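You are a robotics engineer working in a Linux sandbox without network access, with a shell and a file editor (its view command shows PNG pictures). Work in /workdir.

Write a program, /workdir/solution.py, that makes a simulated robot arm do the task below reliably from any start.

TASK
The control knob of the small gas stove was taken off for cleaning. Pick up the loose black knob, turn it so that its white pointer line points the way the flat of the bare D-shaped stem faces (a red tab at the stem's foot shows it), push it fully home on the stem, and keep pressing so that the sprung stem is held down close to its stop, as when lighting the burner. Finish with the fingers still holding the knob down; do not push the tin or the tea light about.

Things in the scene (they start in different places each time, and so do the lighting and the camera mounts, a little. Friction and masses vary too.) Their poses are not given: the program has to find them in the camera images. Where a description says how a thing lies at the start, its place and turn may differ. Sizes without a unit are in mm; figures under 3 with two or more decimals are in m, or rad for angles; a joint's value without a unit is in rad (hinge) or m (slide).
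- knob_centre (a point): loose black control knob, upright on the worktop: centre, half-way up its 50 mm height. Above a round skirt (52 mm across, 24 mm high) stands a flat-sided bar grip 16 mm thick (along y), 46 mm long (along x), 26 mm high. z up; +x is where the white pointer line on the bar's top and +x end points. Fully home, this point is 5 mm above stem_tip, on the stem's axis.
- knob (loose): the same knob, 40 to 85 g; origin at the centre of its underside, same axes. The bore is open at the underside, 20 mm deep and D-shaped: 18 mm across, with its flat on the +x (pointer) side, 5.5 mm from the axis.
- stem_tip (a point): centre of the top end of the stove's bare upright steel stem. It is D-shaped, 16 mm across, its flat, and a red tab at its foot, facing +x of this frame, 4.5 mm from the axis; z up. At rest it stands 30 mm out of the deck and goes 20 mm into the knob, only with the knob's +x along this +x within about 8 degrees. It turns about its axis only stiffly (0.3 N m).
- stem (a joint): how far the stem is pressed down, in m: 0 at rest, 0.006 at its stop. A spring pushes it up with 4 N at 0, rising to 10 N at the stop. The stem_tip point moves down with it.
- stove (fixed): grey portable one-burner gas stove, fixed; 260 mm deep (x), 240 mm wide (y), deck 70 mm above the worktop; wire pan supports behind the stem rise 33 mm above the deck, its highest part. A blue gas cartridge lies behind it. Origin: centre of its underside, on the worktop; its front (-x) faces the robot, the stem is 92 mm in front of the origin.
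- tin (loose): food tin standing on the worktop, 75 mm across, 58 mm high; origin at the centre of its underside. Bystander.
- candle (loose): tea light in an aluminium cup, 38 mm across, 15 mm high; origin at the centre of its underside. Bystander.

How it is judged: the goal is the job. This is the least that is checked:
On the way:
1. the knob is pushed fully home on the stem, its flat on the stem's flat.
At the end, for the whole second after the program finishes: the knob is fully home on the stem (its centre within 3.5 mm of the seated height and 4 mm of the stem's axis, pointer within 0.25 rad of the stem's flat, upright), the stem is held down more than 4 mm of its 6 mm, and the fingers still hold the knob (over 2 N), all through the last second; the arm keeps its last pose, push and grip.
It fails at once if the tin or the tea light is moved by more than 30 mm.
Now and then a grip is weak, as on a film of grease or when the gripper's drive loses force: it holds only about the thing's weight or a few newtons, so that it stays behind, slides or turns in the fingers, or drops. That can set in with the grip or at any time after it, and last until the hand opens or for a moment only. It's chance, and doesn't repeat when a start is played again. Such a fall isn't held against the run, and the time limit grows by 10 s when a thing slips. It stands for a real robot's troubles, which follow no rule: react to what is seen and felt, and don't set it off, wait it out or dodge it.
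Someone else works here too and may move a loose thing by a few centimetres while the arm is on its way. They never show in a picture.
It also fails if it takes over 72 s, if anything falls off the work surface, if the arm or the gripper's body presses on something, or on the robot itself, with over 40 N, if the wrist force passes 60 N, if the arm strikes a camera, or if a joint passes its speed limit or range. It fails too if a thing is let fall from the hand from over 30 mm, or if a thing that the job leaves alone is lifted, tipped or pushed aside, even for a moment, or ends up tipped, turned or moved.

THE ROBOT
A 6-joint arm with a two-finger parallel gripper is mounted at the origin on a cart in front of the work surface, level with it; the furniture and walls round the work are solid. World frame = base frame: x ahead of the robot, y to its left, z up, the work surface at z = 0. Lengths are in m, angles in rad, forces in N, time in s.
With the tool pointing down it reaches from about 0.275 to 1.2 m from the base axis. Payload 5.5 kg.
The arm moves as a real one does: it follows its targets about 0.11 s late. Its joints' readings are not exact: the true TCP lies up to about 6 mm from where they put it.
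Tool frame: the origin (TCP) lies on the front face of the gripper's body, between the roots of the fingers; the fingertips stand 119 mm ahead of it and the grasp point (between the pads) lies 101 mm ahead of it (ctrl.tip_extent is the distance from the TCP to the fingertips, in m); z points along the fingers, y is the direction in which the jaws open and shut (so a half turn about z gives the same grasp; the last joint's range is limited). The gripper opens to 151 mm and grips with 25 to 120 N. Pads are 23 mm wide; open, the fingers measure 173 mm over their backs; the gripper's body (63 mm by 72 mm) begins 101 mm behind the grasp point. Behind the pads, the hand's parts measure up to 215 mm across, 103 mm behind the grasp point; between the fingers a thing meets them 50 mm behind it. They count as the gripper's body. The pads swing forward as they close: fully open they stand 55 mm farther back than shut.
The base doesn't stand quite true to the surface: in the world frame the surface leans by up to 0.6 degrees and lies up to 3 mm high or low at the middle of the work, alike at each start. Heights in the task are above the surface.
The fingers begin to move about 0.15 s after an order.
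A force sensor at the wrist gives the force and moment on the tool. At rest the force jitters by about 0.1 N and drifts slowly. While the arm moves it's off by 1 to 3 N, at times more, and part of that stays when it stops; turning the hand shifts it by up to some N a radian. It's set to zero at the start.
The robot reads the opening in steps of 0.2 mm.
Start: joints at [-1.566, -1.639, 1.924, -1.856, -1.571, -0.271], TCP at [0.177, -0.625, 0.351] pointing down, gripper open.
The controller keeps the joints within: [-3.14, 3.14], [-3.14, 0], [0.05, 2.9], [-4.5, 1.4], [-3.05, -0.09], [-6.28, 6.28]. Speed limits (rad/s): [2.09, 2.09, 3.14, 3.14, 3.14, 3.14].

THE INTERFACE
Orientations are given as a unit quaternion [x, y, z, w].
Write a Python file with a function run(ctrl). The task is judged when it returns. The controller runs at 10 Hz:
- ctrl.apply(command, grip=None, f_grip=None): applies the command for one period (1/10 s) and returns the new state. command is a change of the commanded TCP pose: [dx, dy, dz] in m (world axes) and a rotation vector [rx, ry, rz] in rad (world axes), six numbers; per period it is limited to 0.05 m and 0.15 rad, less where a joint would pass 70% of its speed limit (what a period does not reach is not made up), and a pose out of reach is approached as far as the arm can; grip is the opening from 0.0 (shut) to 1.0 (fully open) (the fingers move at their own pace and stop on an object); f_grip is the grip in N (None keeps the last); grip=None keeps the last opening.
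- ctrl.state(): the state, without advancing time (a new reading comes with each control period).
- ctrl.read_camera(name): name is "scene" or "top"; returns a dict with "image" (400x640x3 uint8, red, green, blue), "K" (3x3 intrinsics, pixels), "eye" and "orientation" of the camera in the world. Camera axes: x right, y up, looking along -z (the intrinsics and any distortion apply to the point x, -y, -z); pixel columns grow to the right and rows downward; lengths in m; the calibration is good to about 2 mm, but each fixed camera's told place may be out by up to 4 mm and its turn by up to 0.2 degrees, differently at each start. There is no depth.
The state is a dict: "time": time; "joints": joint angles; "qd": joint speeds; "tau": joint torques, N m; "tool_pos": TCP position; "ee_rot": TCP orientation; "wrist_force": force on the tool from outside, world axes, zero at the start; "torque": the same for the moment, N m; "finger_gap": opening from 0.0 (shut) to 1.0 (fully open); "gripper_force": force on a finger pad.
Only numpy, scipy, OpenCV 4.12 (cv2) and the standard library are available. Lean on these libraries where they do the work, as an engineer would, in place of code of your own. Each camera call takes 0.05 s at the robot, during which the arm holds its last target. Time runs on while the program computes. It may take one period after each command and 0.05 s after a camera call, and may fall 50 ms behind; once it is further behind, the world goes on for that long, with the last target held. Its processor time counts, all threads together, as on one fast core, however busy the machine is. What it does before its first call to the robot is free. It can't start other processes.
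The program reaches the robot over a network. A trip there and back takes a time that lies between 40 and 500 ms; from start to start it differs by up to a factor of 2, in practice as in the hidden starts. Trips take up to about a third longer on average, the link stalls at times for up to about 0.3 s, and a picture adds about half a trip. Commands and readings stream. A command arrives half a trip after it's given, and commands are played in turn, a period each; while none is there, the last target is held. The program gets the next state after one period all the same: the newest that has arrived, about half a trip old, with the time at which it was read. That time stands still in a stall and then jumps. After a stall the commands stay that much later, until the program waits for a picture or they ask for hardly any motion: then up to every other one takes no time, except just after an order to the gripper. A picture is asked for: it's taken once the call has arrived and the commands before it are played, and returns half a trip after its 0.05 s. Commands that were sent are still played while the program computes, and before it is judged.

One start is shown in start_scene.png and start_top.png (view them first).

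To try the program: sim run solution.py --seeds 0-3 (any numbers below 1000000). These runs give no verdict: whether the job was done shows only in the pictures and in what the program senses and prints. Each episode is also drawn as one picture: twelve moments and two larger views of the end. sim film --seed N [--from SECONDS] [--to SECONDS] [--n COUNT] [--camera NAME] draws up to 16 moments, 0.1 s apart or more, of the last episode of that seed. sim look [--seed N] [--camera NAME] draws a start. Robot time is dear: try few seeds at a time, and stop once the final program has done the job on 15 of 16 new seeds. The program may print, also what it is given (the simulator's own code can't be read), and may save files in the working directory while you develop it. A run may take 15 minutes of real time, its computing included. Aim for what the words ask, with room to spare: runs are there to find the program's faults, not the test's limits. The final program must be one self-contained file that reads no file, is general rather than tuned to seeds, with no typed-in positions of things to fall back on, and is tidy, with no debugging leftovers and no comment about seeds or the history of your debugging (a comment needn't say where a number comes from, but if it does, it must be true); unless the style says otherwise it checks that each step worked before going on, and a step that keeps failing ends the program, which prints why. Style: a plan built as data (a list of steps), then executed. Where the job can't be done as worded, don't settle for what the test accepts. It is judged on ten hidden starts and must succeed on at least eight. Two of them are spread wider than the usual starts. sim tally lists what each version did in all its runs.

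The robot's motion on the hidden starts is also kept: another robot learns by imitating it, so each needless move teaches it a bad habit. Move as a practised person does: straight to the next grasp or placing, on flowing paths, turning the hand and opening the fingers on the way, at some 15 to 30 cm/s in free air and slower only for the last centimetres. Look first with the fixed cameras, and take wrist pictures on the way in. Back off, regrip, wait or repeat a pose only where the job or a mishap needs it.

View /workdir/start_scene.png

View /workdir/start_top.png

```bash
cd /workdir; ls -la; sim --help; sim run --help; sim look --help; sim film --help; nproc; python3 -c "import cv2,scipy,numpy;print(cv2.__version__,scipy.__version__,numpy.__version__)"
```

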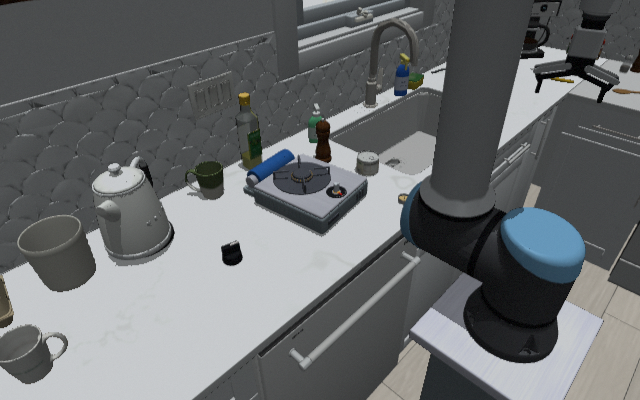

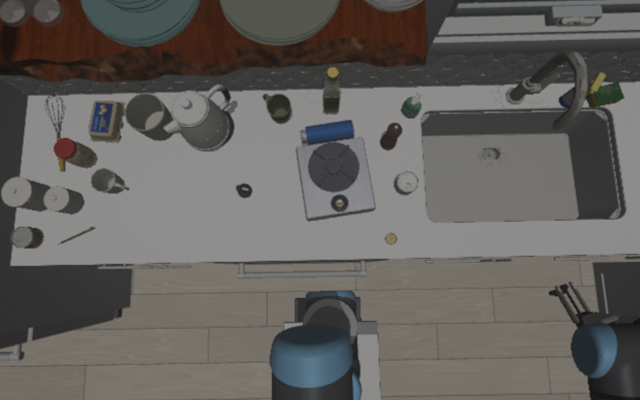

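```text
total 680
drwxr-xr-x  3 agent agent   4096 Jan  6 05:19 .
drwxr-xr-x 23 root  root    4096 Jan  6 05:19 ..
drwxr-xr-x  2 agent agent   4096 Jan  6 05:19 pics
-rw-r--r--  1 agent agent 382388 Jan  1  1970 start_scene.png
-rw-r--r--  1 agent agent 298146 Jan  1  1970 start_top.png
usage: sim [-h] {run,look,film,tally} ...

positional arguments:
  {run,look,film,tally}

options:
  -h, --help            show this help message and exit
usage: sim run [-h] [--seeds SEEDS] [--film] program

positional arguments:
  program

options:
  -h, --help     show this help message and exit
  --seeds SEEDS
  --film
usage: sim look [-h] [--seed SEED] [--camera CAMERA]

options:
  -h, --help       show this help message and exit
  --seed SEED
  --camera CAMERA
usage: sim film [-h] [--seed SEED] [--from START] [--to STOP] [--n N]
                [--camera CAMERA]

options:
  -h, --help       show this help message and exit
  --seed SEED
  --from START
  --to STOP
  --n N
  --camera CAMERA
4
4.12.0 1.16.1 2.3.5
```

```bash
cd /workdir; sim look --seed 1; sim look --seed 2 --camera top; ls -la pics; sim tally; python3 -c "
import cv2,numpy as np
t=cv2.imread('start_top.png');s=cv2.imread('start_scene.png')
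z=lambda im,x,y,r=25:cv2.resize(im[y-r:y+r,x-r:x+r],None,fx=10,fy=10,interpolation=cv2.INTER_NEAREST)
cv2.imwrite('z.png',np.vstack([np.hstack([z(t,244,190),z(t,339,203)]),np.hstack([z(s,232,252),z(s,336,191)])]))
"
```

View /workdir/z.png

```text
picture: /workdir/pics/look_1.png
picture: /workdir/pics/look_2.png
total 672
drwxr-xr-x 2 agent agent   4096 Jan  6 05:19 .
drwxr-xr-x 3 agent agent   4096 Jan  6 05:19 ..
-rw-r--r-- 1 agent agent 372313 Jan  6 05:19 look_1.png
-rw-r--r-- 1 agent agent 305851 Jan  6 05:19 look_2.png
no runs yet
```

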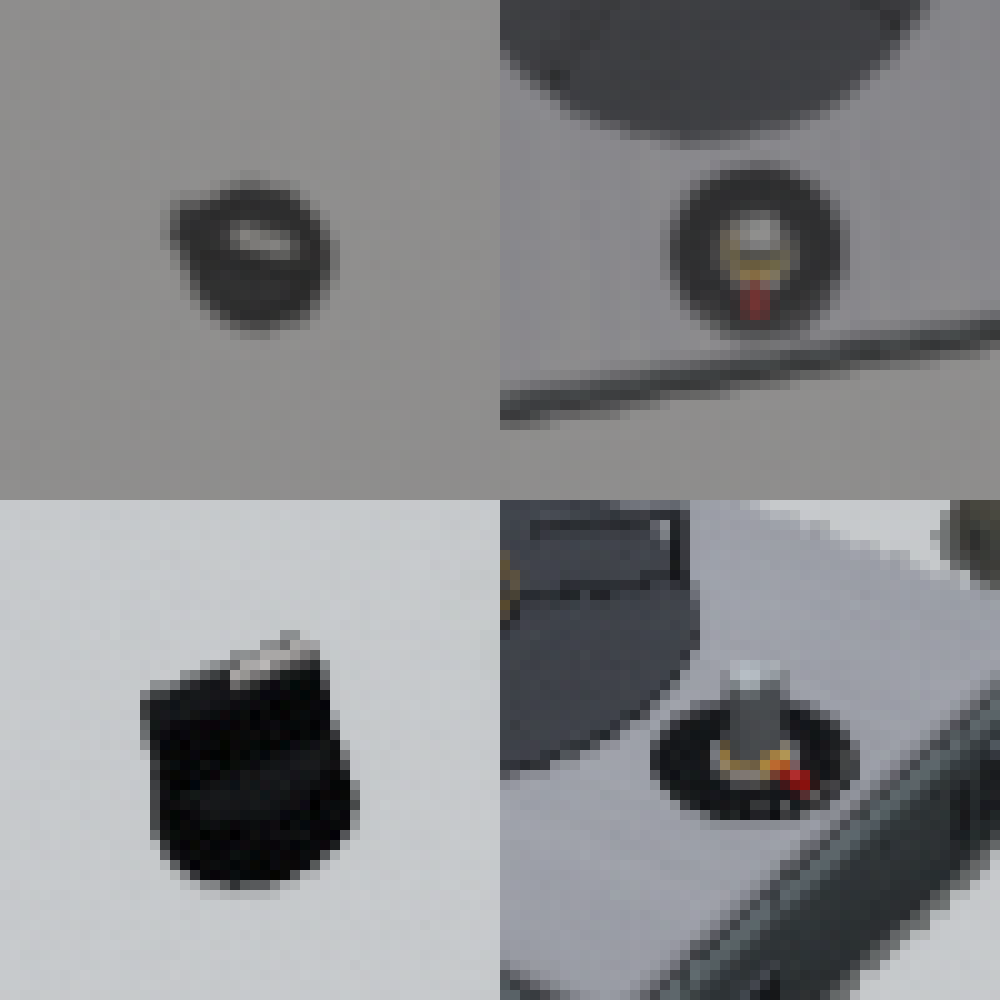

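```bash
cd /workdir; mkdir -p data; cat > cap.py <<'E'
import numpy as np, pickle, time, os
def run(ctrl):
    d={'s':ctrl.state()}
    for n in ('top','scene','top','scene'):
        d.setdefault(n,[]).append(ctrl.read_camera(n))
        print(n, ctrl.state()['time'])
    k=len(os.listdir('data'))
    pickle.dump(d,open('data/c%02d.pkl'%k,'wb'))
    print(k,{a:b for a,b in d['top'][0].items() if a!='image'},{a:b for a,b in d['scene'][0].items() if a!='image'})
    if k==0: print(d['s'], ctrl.tip_extent,[a for a in dir(ctrl) if a[0]!='_'])
E
time sim run cap.py --seeds 0-1; ls data pics
```

```text
seed 0: ran (2.53 s)
  peaks (forces smoothed over 0.04 s; joint_speed as a share of its limit): {'wrist_N': 0.05, 'joint_speed': 0.0}
  printed:
    top 0.2083
    scene 0.5667
    top 0.8417
    scene 1.15
    1 {'K': array([[396.00575699,   0.        , 317.0850135 ],
           [  0.        , 396.00575699, 202.17768489],
           [  0.        ,   0.        ,   1.        ]]), 'eye': array([0.35805847, 0.05441168, 1.38410424]), 'orientation': array([ 0.05083737, -0.05268064, -0.70370631,  0.70670909])} {'K': array([[419.25748983,   0.        , 320.53617201],
           [  0.        , 419.25748983, 195.77024539],
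           [  0.        ,   0.        ,   1.        ]]), 'eye': array([-0.11976445,  0.67682116,  0.76133774]), 'orientation': array([-0.17513379,  0.41318472,  0.83290733, -0.32383935])}
seed 1: ran (2.46 s)
  peaks (forces smoothed over 0.04 s; joint_speed as a share of its limit): {'wrist_N': 0.05, 'joint_speed': 0.0}
  printed:
    top 0.2
    scene 0.5
    top 0.8
    scene 1.0833
    0 {'K': array([[396.00575699,   0.        , 317.0850135 ],
           [  0.        , 396.00575699, 202.17768489],
           [  0.        ,   0.        ,   1.        ]]), 'eye': array([0.36031964, 0.04296416, 1.38122513]), 'orientation': array([-0.04041097,  0.04567867,  0.71243047, -0.69908743])} {'K': array([[419.25748983,   0.        , 320.53617201],
           [  0.        , 419.25748983, 195.77024539],
           [  0.        ,   0.        ,   1.        ]]), 'eye': array([-0.10447676,  0.69462493,  0.76597059]), 'orientation': array([-0.1767724 ,  0.41223325,  0.82420885, -0.34568054])}
    {'time': 0.0, 'joints': array([-1.56599952, -1.6386986 ,  1.92420023, -1.85630174, -1.5707997 ,
           -0.27099869]), 'qd': array([ 8.88059427e-05,  5.79805198e-04, -8.13837826e-04, -5.86203076e-04,
            2.37591596e-03,  9.05289900e-04]), 'tau': array([-9.92864429e-02, -4.02518833e+01, -4.71052536e+01, -4.54322898e+00,
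            1.25284697e-02,  3.04328906e-02]), 'tool_pos': array([ 0.17700125, -0.62545331,  0.35071005]), 'ee_rot': array([ 7.97594023e-01, -6.03194640e-01, -1.90541037e-07,  2.52966379e-06]), 'wrist_force': array([0., 0., 0.]), 'torque': array([0.01273331, 0.00848838, 0.00479805]), 'gripper_force': 0.0, 'finger_gap': 0.9994694960212204} 0.1187 ['PlanningError', 'apply', 'read_camera', 'state', 'tip_extent']
2 run
data:
c00.pkl
c01.pkl

pics:
look_1.png
look_2.png

real	0m4.809s
user	0m0.023s
sys	0m0.005s
```

```bash
cd /workdir; cat > cap.py <<'E'
import numpy as np, pickle
def run(ctrl):
    d={'s':ctrl.state()}
    for n in ('top','scene'):
        d.setdefault(n,[]).append(ctrl.read_camera(n))
    k='%05d'%int(abs(d['top'][0]['eye'][0])*1e8%1e5)
    pickle.dump(d,open('data/s%s.pkl'%k,'wb'))
    print(k, ctrl.state()['time'], d['s']['joints'])
E
sim run cap.py --seeds 2-15 | grep -v peaks; python3 -c "
import pickle,glob,cv2,numpy as np
f=sorted(glob.glob('data/*.pkl'));D=[pickle.load(open(x,'rb')) for x in f];print(f)
for n,sl in (('top',np.s_[60:280,160:480]),('scene',np.s_[100:320,140:460])):
  ims=[d[n][0]['image'][sl][...,::-1] for d in D]
  cv2.imwrite('m_%s.png'%n,cv2.resize(np.vstack([np.hstack(ims[i:i+4]) for i in range(0,16,4)]),None,fx=1.5,fy=1.5))
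"
```

View /workdir/m_top.png

View /workdir/m_scene.png

```text
seed 2: ran (1.85 s)
  printed:
    73331 0.4667 [-1.56599601 -1.63869851  1.92420191 -1.85629939 -1.57080254 -0.2709966 ]
seed 3: ran (1.95 s)
  printed:
    23461 0.5667 [-1.56599854 -1.63869898  1.9241993  -1.85629969 -1.57079619 -0.27100006]
seed 4: ran (1.97 s)
  printed:
    10953 0.5833 [-1.56599891 -1.63869849  1.92420117 -1.8562976  -1.57079916 -0.27100024]
seed 5: ran (2.15 s)
  printed:
    78446 0.7583 [-1.56599835 -1.63870126  1.92420049 -1.85630366 -1.57079866 -0.27100351]
seed 6: ran (2.01 s)
  printed:
    45090 0.6083 [-1.56600236 -1.63870168  1.9242004  -1.85630081 -1.5708034  -0.27099705]
seed 7: ran (1.82 s)
  printed:
    15740 0.45 [-1.56600141 -1.6386984   1.92419984 -1.85630466 -1.57079914 -0.27100267]
seed 8: ran (1.77 s)
  printed:
    74021 0.4 [-1.56599936 -1.6387002   1.92419575 -1.85629793 -1.57079735 -0.27099623]
seed 9: ran (1.87 s)
  printed:
    13555 0.4833 [-1.56599622 -1.63870228  1.92420454 -1.85629474 -1.57080327 -0.27099833]
seed 10: ran (1.94 s)
  printed:
    23244 0.5417 [-1.56599956 -1.63869589  1.92420046 -1.8562978  -1.57079841 -0.27100222]
seed 11: ran (1.91 s)
  printed:
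    91060 0.525 [-1.56599637 -1.63869949  1.92419679 -1.85630628 -1.57079835 -0.2709965 ]
seed 12: ran (1.93 s)
  printed:
    41820 0.5333 [-1.56599729 -1.63869843  1.92419905 -1.85630093 -1.57079811 -0.27099943]
seed 13: ran (1.84 s)
  printed:
    65873 0.475 [-1.56599849 -1.63870013  1.92420191 -1.85629804 -1.5707996  -0.27100133]
seed 14: ran (1.86 s)
  printed:
    94196 0.4833 [-1.56600251 -1.63869792  1.92419431 -1.85629992 -1.57079219 -0.27099944]
seed 15: ran (1.9 s)
  printed:
    31846 0.525 [-1.56600252 -1.63869952  1.92419847 -1.85629857 -1.57080045 -0.27099924]
14 run
['data/c00.pkl', 'data/c01.pkl', 'data/s10953.pkl', 'data/s13555.pkl', 'data/s15740.pkl', 'data/s23244.pkl', 'data/s23461.pkl', 'data/s31846.pkl', 'data/s41820.pkl', 'data/s45090.pkl', 'data/s65873.pkl', 'data/s73331.pkl', 'data/s74021.pkl', 'data/s78446.pkl', 'data/s91060.pkl', 'data/s94196.pkl']
```

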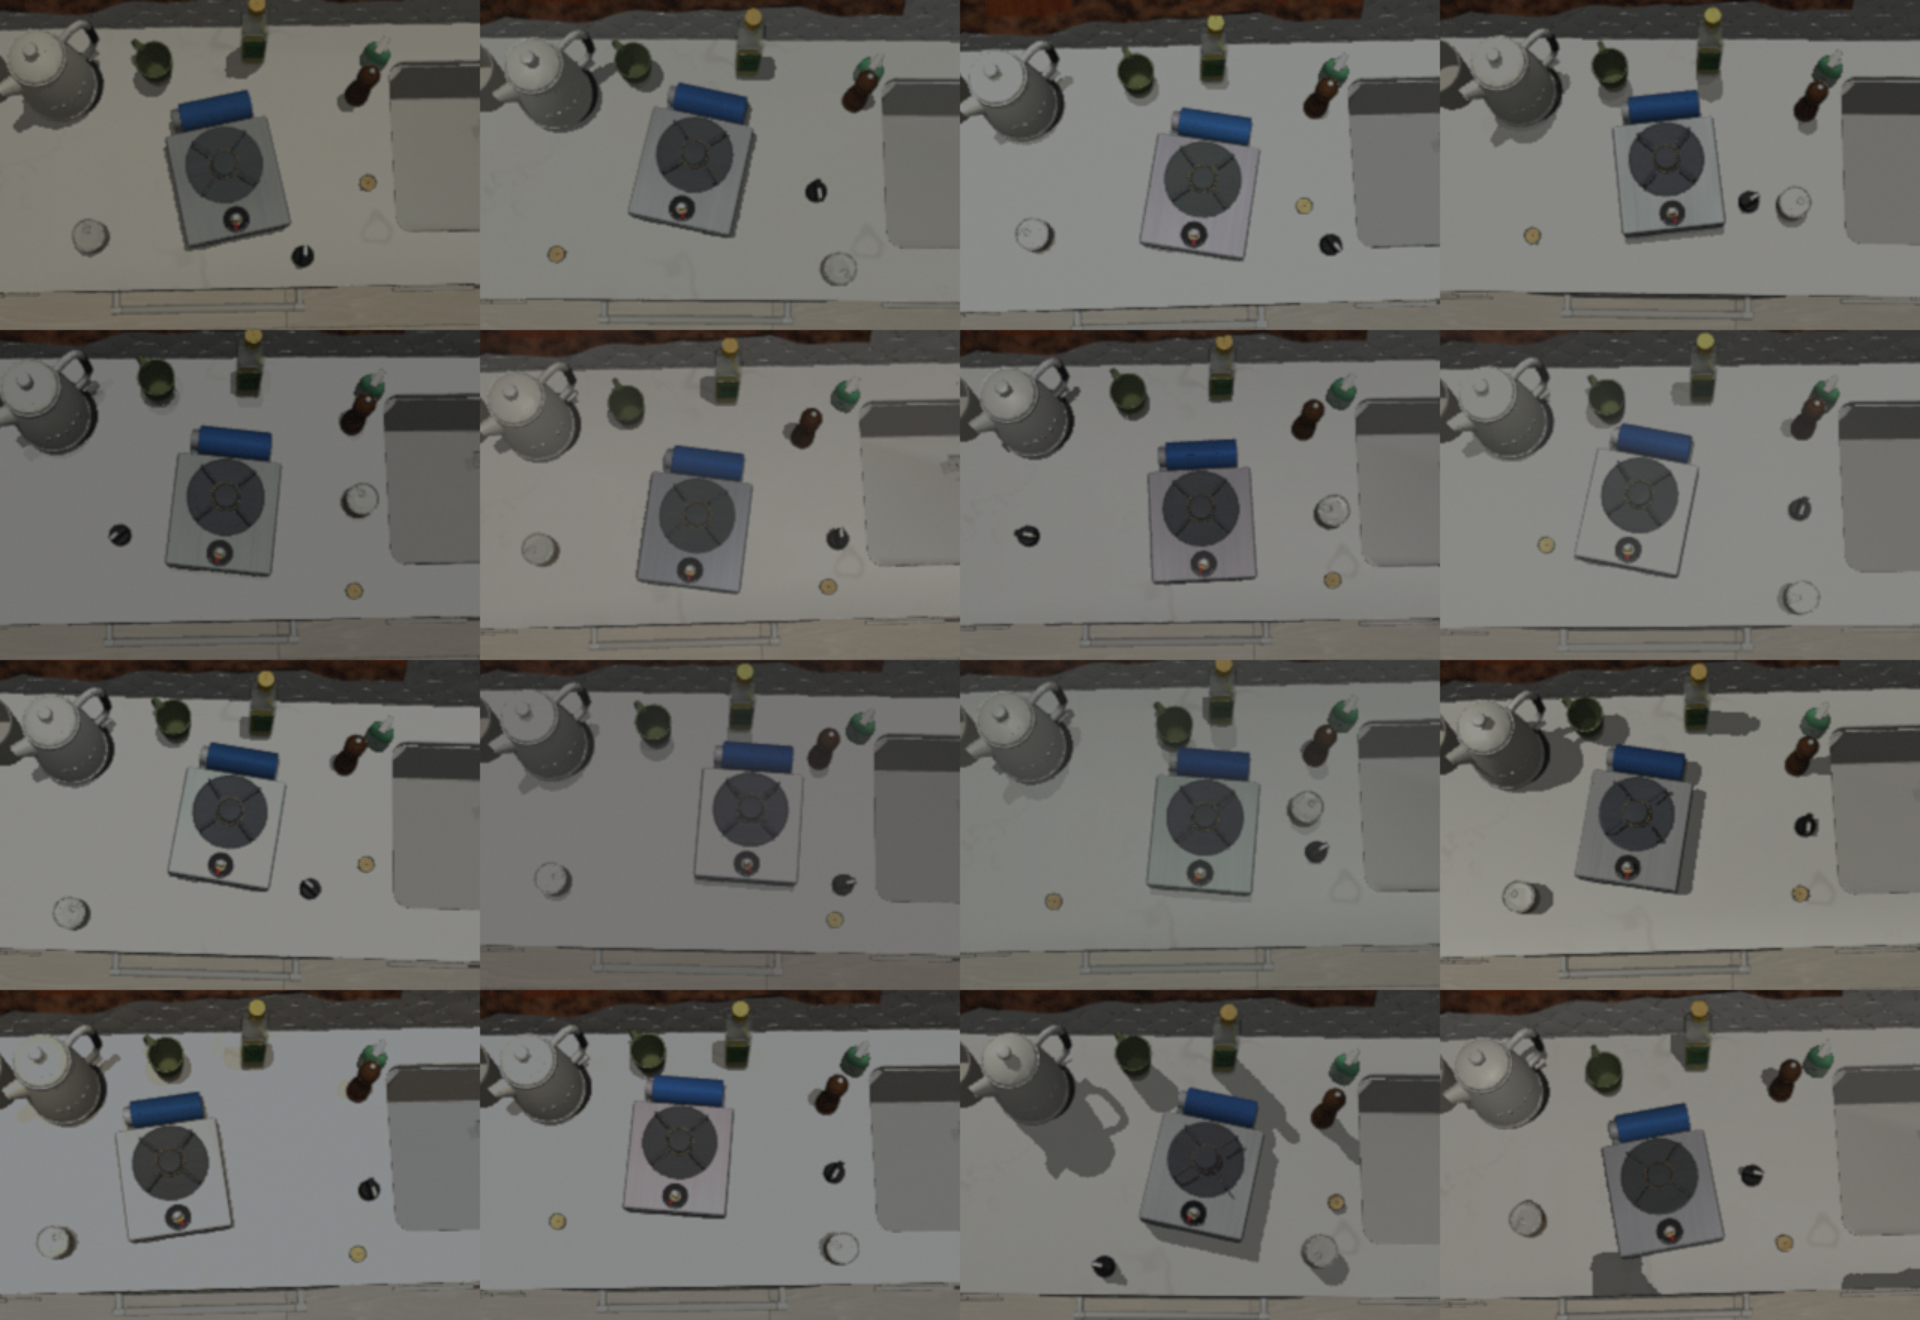

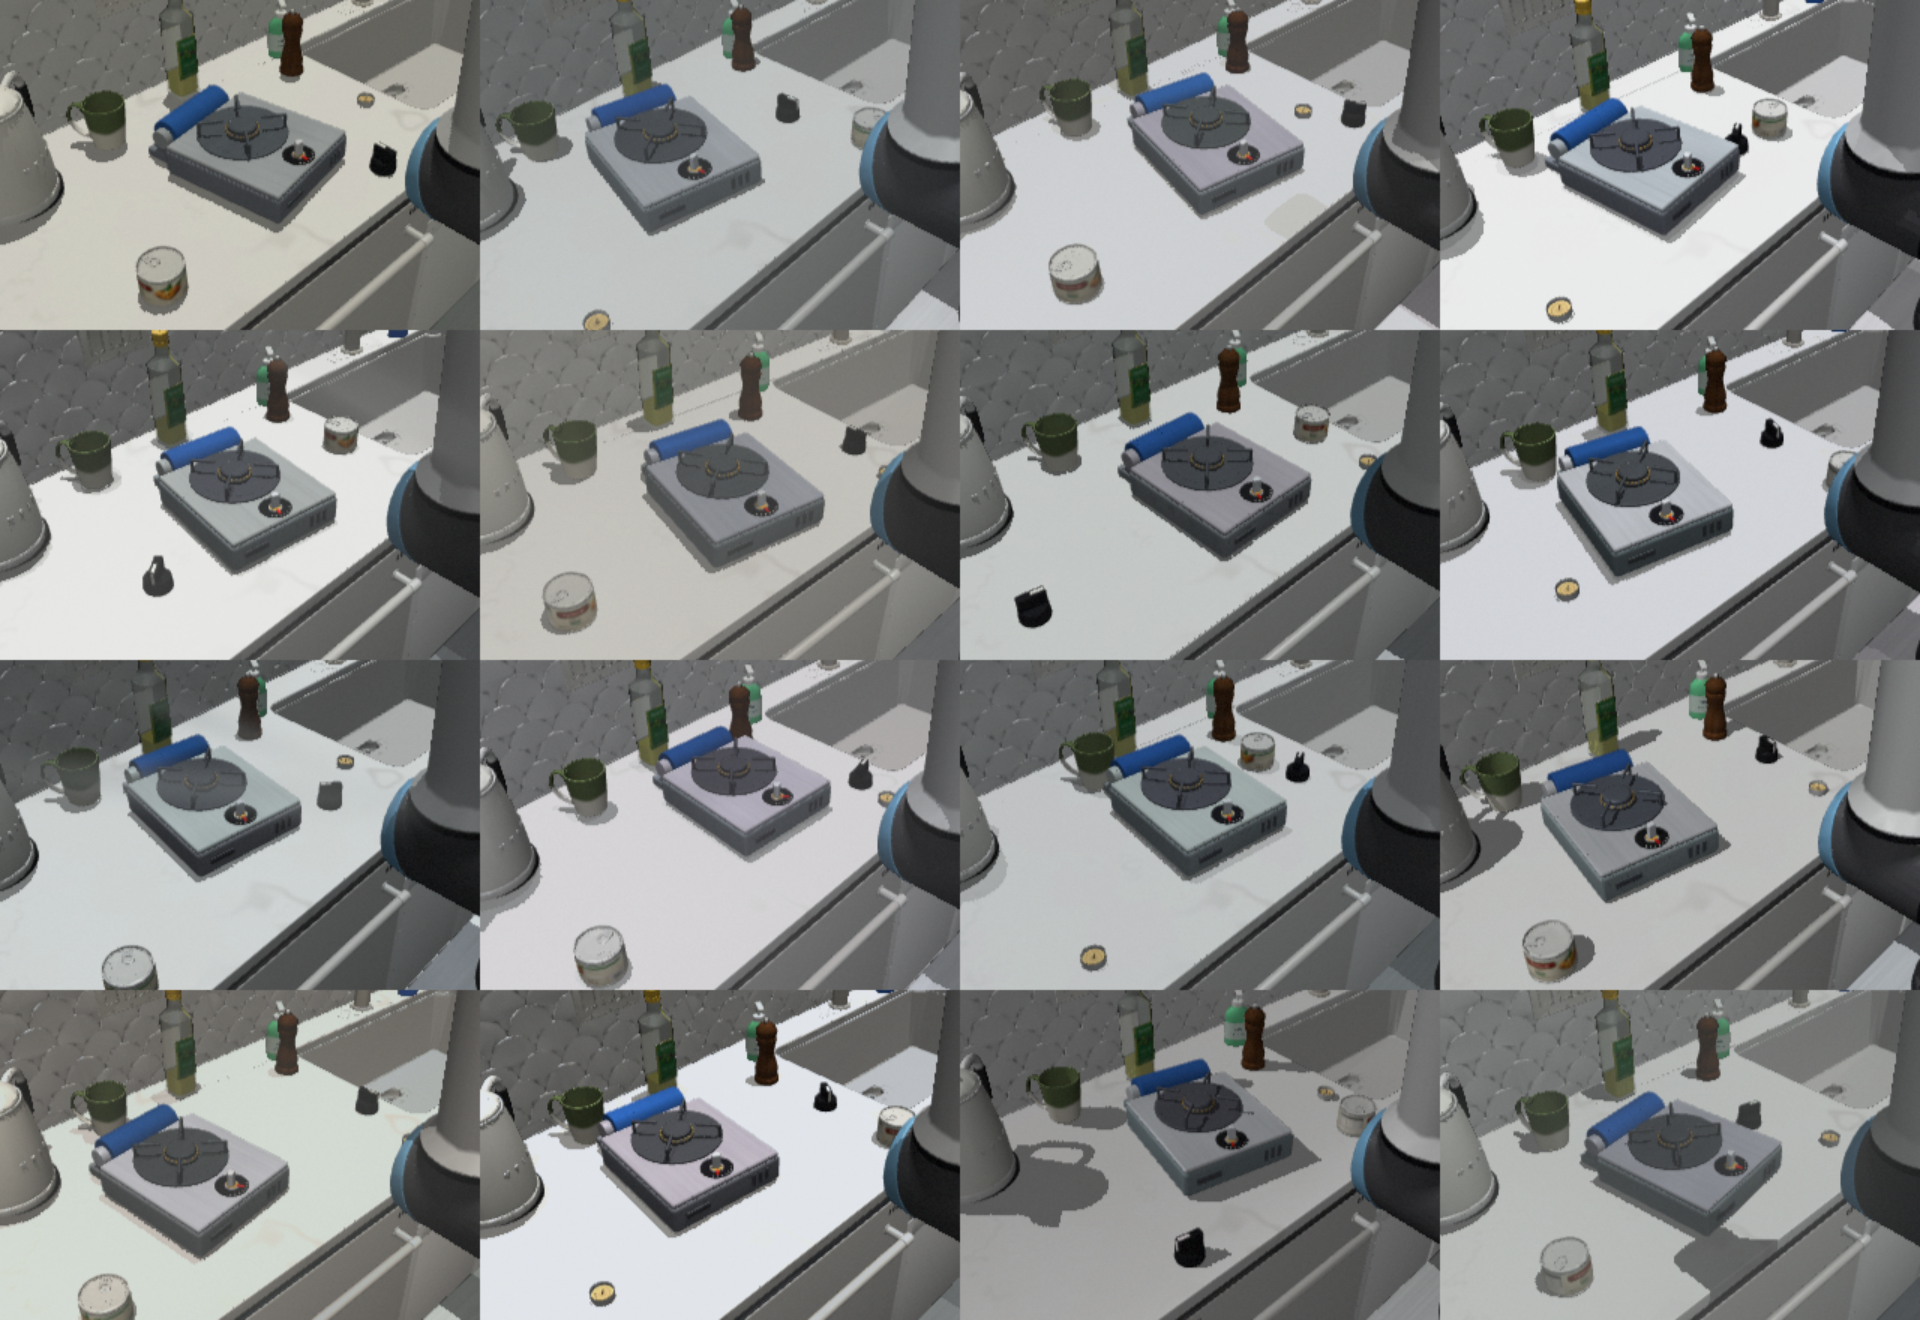

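```bash
cd /workdir; cat > common.py <<'E'
import pickle,glob,cv2,numpy as np
from scipy.spatial.transform import Rotation as Rot
F=sorted(glob.glob('data/*.pkl'));D=[pickle.load(open(x,'rb')) for x in F]
class Cam:
    def __init__(s,d):
        s.im=d['image'];s.K=d['K'];s.eye=d['eye'];s.R=Rot.from_quat(d['orientation']).as_matrix()@np.diag([1,-1,-1])
    def proj(s,P):
        p=(np.asarray(P)-s.eye)@s.R@s.K.T; return p[...,:2]/p[...,2:]
    def back(s,uv,z):
        uv=np.asarray(uv,float);d=np.concatenate([uv,np.ones(uv.shape[:-1]+(1,))],-1)@np.linalg.inv(s.K).T@s.R.T
        return s.eye+d*((z-s.eye[2])/d[...,2:])
def crop(im,uv,r,f,interp=cv2.INTER_NEAREST):
    x,y=np.round(uv).astype(int);return cv2.resize(im[y-r:y+r,x-r:x+r],None,fx=f,fy=f,interpolation=interp)
def mont(ims,n): return np.vstack([np.hstack(ims[i:i+n]) for i in range(0,len(ims),n)])
dial=[(236,218),(681,208),(1193,234),(1672,212),(219,552),(690,570),(1203,564),(1628,549),(220,864),(746,863),(1200,873),(1627,867),(178,1216),(675,1196),(1193,1213),(1669,1231)]
knob=[(302,256),(816,191),(1330,244),(1748,201),(120,535),(838,538),(1028,535),(1799,508),(310,888),(843,884),(1316,852),(1806,825),(369,1189),(834,1172),(1103,1266),(1751,1175)]
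cv=lambda L:[np.array([x%480/1.5+160,y%330/1.5+60]) for x,y in L]
dial=cv(dial);knob=cv(knob)
E
python3 -c "
from common import *
for nm,L,z in (('dial',dial,.07),('knob',knob,.025)):
  o=[]
  for d,uv in zip(D,L):
    t=Cam(d['top'][0]);s=Cam(d['scene'][0]);P=t.back(uv,z);print(nm,P.round(3))
    o+=[np.clip(crop(t.im,uv,13,9)*1.6,0,255).astype('uint8'),crop(s.im,s.proj(P),13,9)]
  cv2.imwrite('m_%s.png'%nm,mont(o,8)[...,::-1])
"
```

View /workdir/m_dial.png

View /workdir/m_knob.png

```text
dial [0.51  0.031 0.07 ]
dial [0.564 0.129 0.07 ]
dial [0.511 0.036 0.07 ]
dial [0.546 0.062 0.07 ]
dial [0.511 0.053 0.07 ]
dial [0.477 0.077 0.07 ]
dial [0.486 0.024 0.07 ]
dial [0.526 0.152 0.07 ]
dial [0.562 0.068 0.07 ]
dial [ 0.556 -0.039  0.07 ]
dial [0.526 0.035 0.07 ]
dial [0.553 0.149 0.07 ]
dial [0.52 0.16 0.07]
dial [0.561 0.128 0.07 ]
dial [0.533 0.047 0.07 ]
dial [0.492 0.058 0.07 ]
knob [ 0.425 -0.118  0.025]
knob [ 0.612 -0.182  0.025]
knob [ 0.484 -0.277  0.025]
knob [ 0.581 -0.116  0.025]
knob [0.558 0.279 0.025]
knob [ 0.548 -0.273  0.025]
knob [0.564 0.433 0.025]
knob [ 0.626 -0.24   0.025]
knob [ 0.518 -0.144  0.025]
knob [ 0.518 -0.269  0.025]
knob [ 0.575 -0.234  0.025]
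knob [ 0.648 -0.274  0.025]
knob [ 0.578 -0.286  0.025]
knob [ 0.62  -0.247  0.025]
knob [0.416 0.25  0.025]
knob [ 0.624 -0.134  0.025]
```

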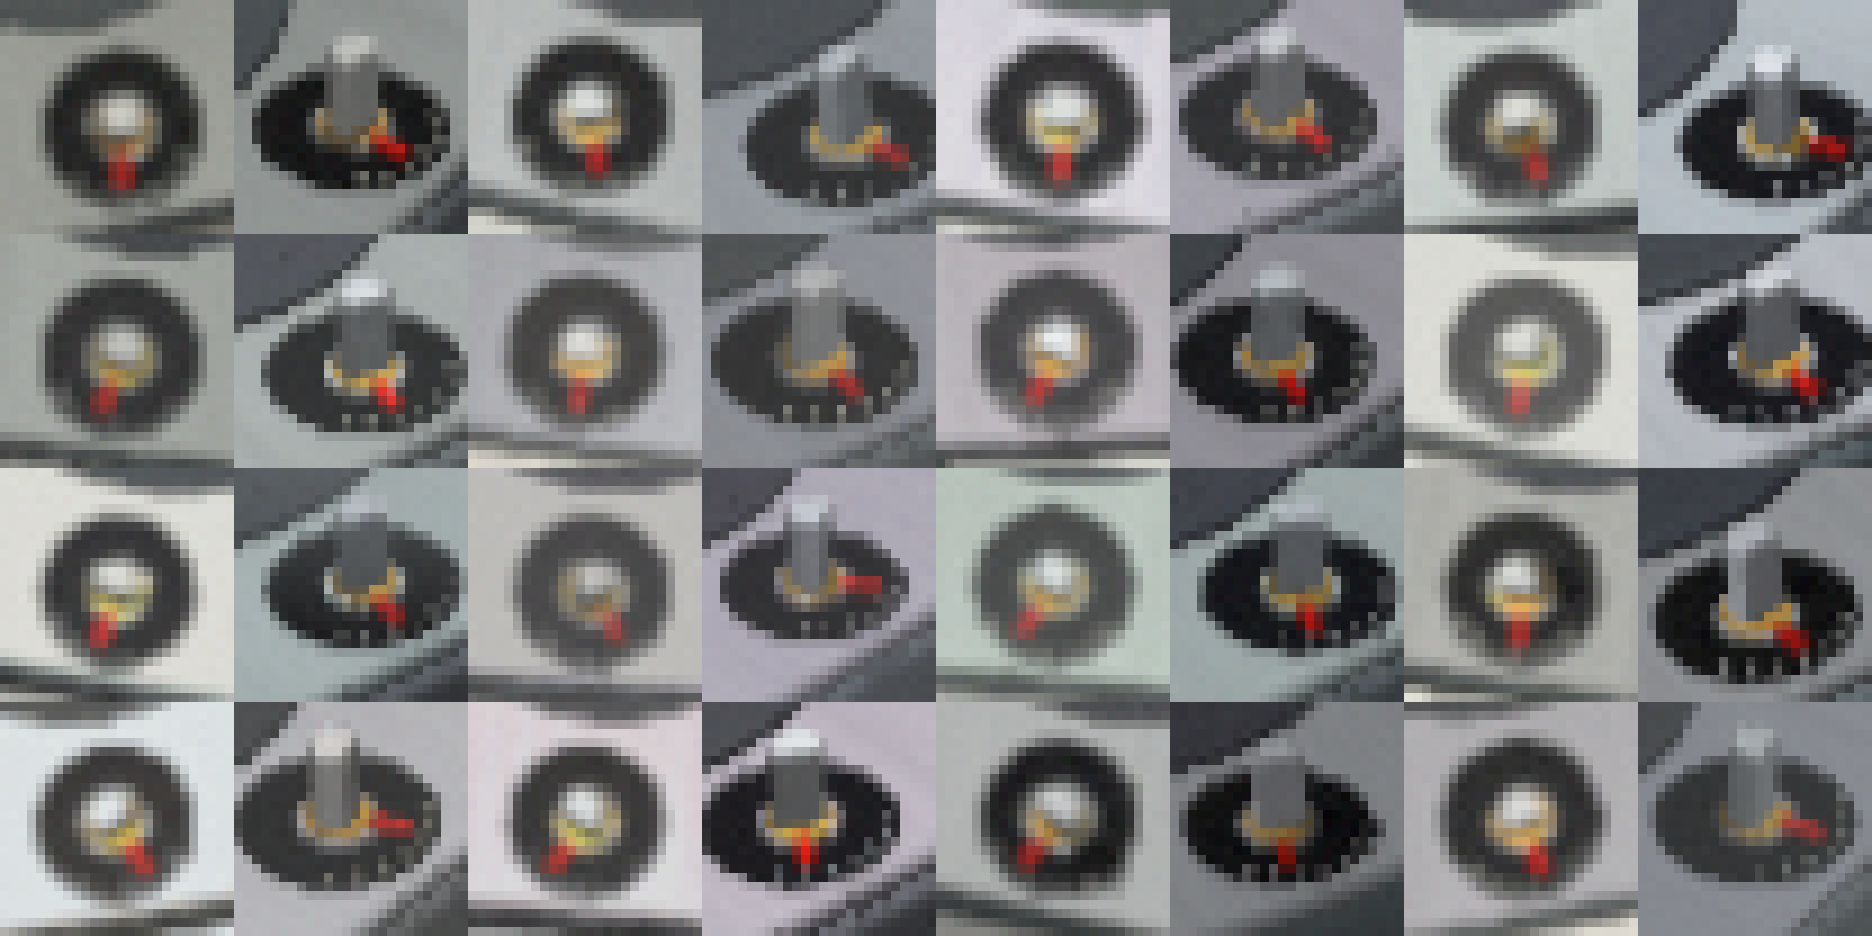

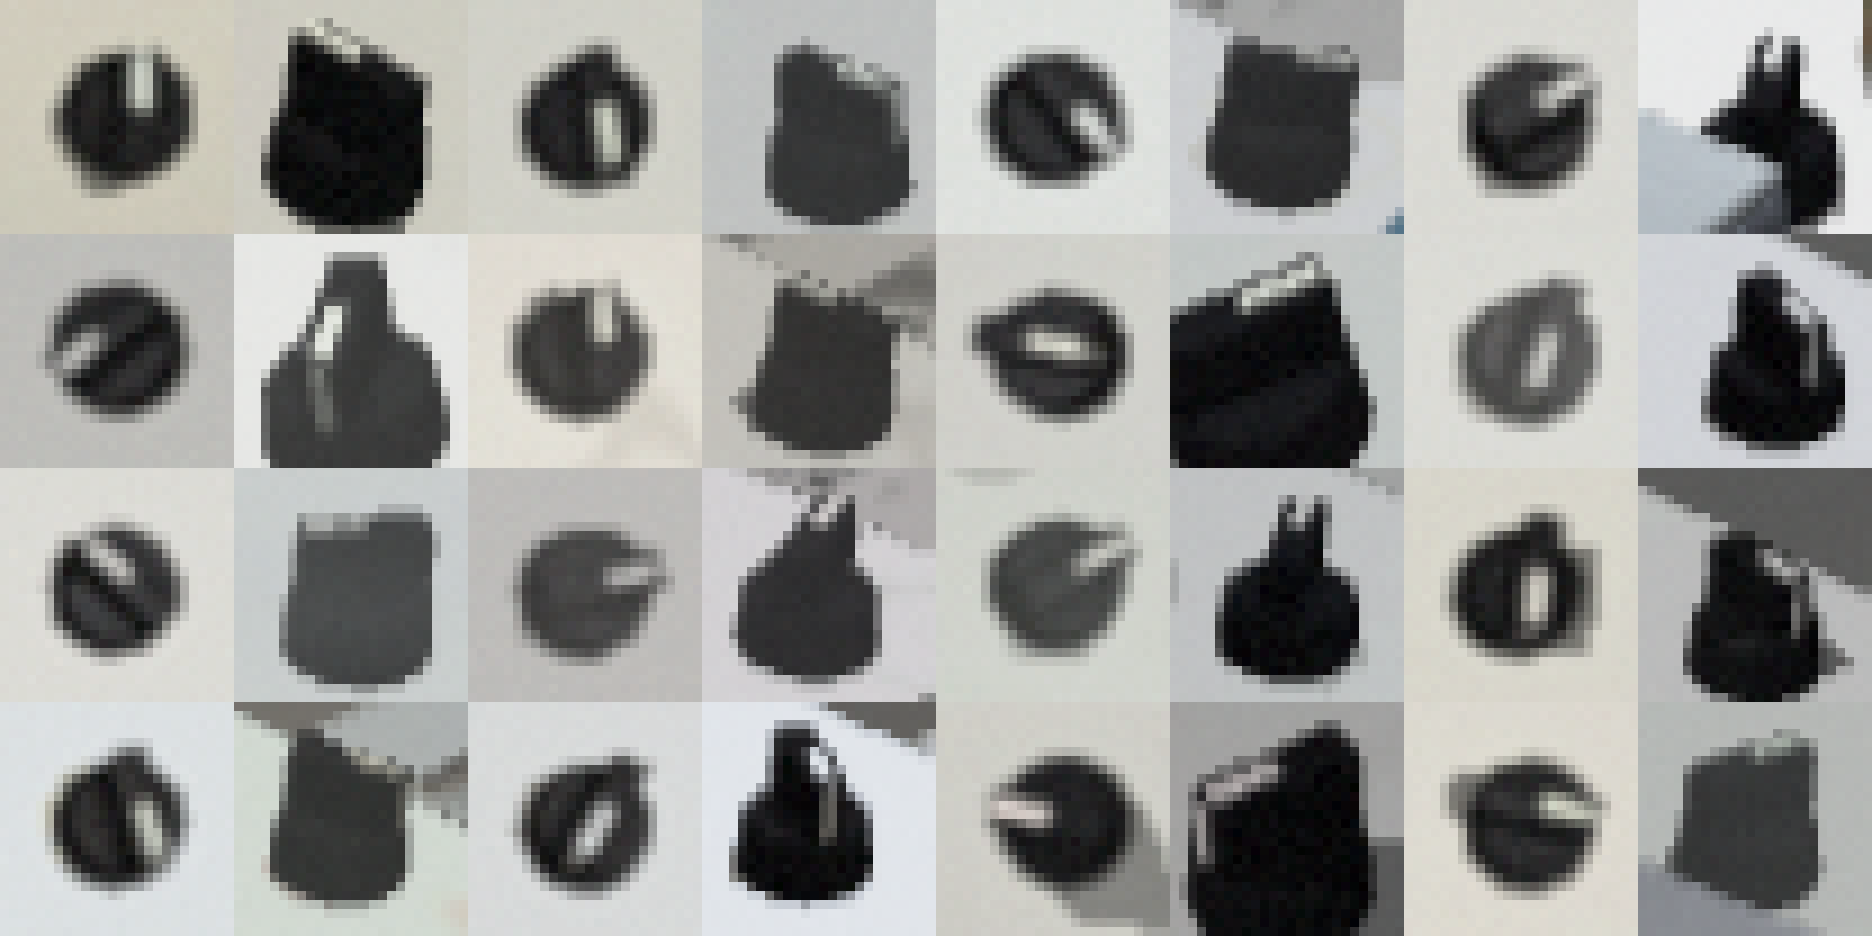

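```bash
cd /workdir; python3 -c "
from common import *
def ortho(c,P,z,r,res,interp=cv2.INTER_CUBIC):
    g=np.arange(-r,r,res);X,Y=np.meshgrid(P[0]-g,P[1]-g,indexing='ij')
    uv=c.proj(np.stack([X,Y,X*0+z],-1)).astype('float32');return cv2.remap(c.im,uv[...,0],uv[...,1],interp)
o=[]
for i in (6,13):
    t=Cam(D[i]['top'][0]);s=Cam(D[i]['scene'][0]);P=t.back(dial[i],.07)
    o+=[ortho(t,P+[.1,0,0],.07,.2,.0008),ortho(s,P+[.1,0,0],.07,.2,.0008),ortho(s,P,.07,.05,.0002,cv2.INTER_NEAREST)]
cv2.imwrite('z.png',mont(o,3)[...,::-1])
c=D[0]
for n in ('top','scene'): print(np.std(c[n][0]['image'].astype(float)-c[n][1]['image'])/1.41, c[n][0]['eye']-c[n][1]['eye'])
s=Cam(D[6]['scene'][0]);t=Cam(D[6]['top'][0]);x,y=s.proj(t.back(knob[6],.025)).astype(int)
np.set_printoptions(linewidth=250);print(s.im[y:y+20,x-18:x+18,1])
"
```

View /workdir/z.png

```text
0.8924505396697312 [0. 0. 0.]
1.1937134348118348 [0. 0. 0.]
[[199 200 110  28  27  29  28  25  24  18  17  11  16  13  18   8  11  11  13   7  12   6  11  14  31 137 197 199 200 200 199 203 199 199 199 198]
 [199 198 181  37  26  18  14  19  16  17   7  11  11   4   9  17   7  10   9  10   3  14   8  11  15 105 198 198 200 199 199 198 199 199 200 200]
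 [200 198 199  63  22  15  11  12  10  14  17  14  11  12   9   5  13  13  16  13  10  13  24  25  17  55 197 200 200 199 199 200 200 199 198 199]
 [198 199 201 102  22  16  11  12  10  14  10  12  11  11   8  13  13  16   3  20  22  19  20  27  19  18 136 199 198 199 199 199 200 199 199 199]
 [199 199 199 143  32  17  10  12  13  15  12  16  12   8   9   6  12  19  23  23  24  27  25  18  17  15  73 197 200 199 199 200 200 199 200 199]
 [201 200 198 188  40  16  16  12  10  10  15   8   7  10  13  22  22  24  23  27  28  25  27  17  14  15  32 197 199 198 198 199 200 200 200 199]
 [199 200 198 199  42  13  11  10  11  10   5  12  21  25  23  21  28  26  27  21  25  27  19  17  12  13  14 137 198 197 199 199 200 200 200 199]
 [201 198 199 200  67   9   6  10  13  16  21  21  22  27  28  24  26  25  26  26  28  23  18  10  10  16  13 104 197 200 199 197 199 199 198 198]
 [199 199 198 198 101  19  16  10  22  27  22  25  26  25  29  22  26  26  29  23  18  14  16  14  10  17  12 139 198 197 199 199 199 200 200 199]
 [200 200 200 199 110  23  19  16  26  25  24  26  27  23  25  26  23  24  24  21  11   8  14  14  14  15  12 147 198 199 199 200 199 199 198 200]
 [198 198 200 199 110  21  19  21  21  24  24  29  27  25  21  23  21  24  16  17  14  14  15  13  11  16  18 185 200 199 199 199 200 199 199 200]
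 [197 199 199 201 146  30  12  12  10  14  21  19  25  19  14  21  20  17   8  10  11  18  15  13  16   8  89 194 199 197 199 201 199 199 199 199]
 [198 199 200 198 188  40   9  14  13  18  17  17  11  15  15  14  15  12  15   8  14  15  15  15  16  27 176 199 201 199 200 199 198 200 198 198]
 [198 200 200 200 199 100  20  11   7  15   9  15  16  12  15  11   6  11   9  15  15  14  16  13  12 129 197 199 201 198 198 199 200 199 198 202]
 [199 199 198 199 198 109  24  16  13  15  15  16  12  11  21  16  15   4  12  15  10  14  12  10 132 185 198 199 200 200 198 199 199 201 198 202]
 [201 199 199 200 199 179  97  21  12  16  16   9  17  16  11  16  13  13  16  12  13  13  47 171 188 198 198 199 199 199 198 201 199 199 200 199]
 [199 200 200 199 199 198 181  96  18  14  19  19  14  10  16  18  15  12  13  16  12  91 174 198 200 199 200 199 199 200 200 200 199 199 199 198]
 [199 196 196 198 198 198 199 180 134  54  15   9  14  18  14  12   9  12  88  90 172 179 198 199 198 198 200 198 201 198 199 199 198 199 199 198]
 [198 197 198 200 197 200 200 197 189 178 174 134 132  94  91  93 132 172 179 181 198 200 200 198 200 199 201 199 199 201 199 199 198 199 199 199]
 [198 197 200 200 199 199 199 199 200 199 199 190 187 180 180 180 187 198 200 200 199 199 199 199 199 200 200 199 199 199 200 199 199 199 200 200]]
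```

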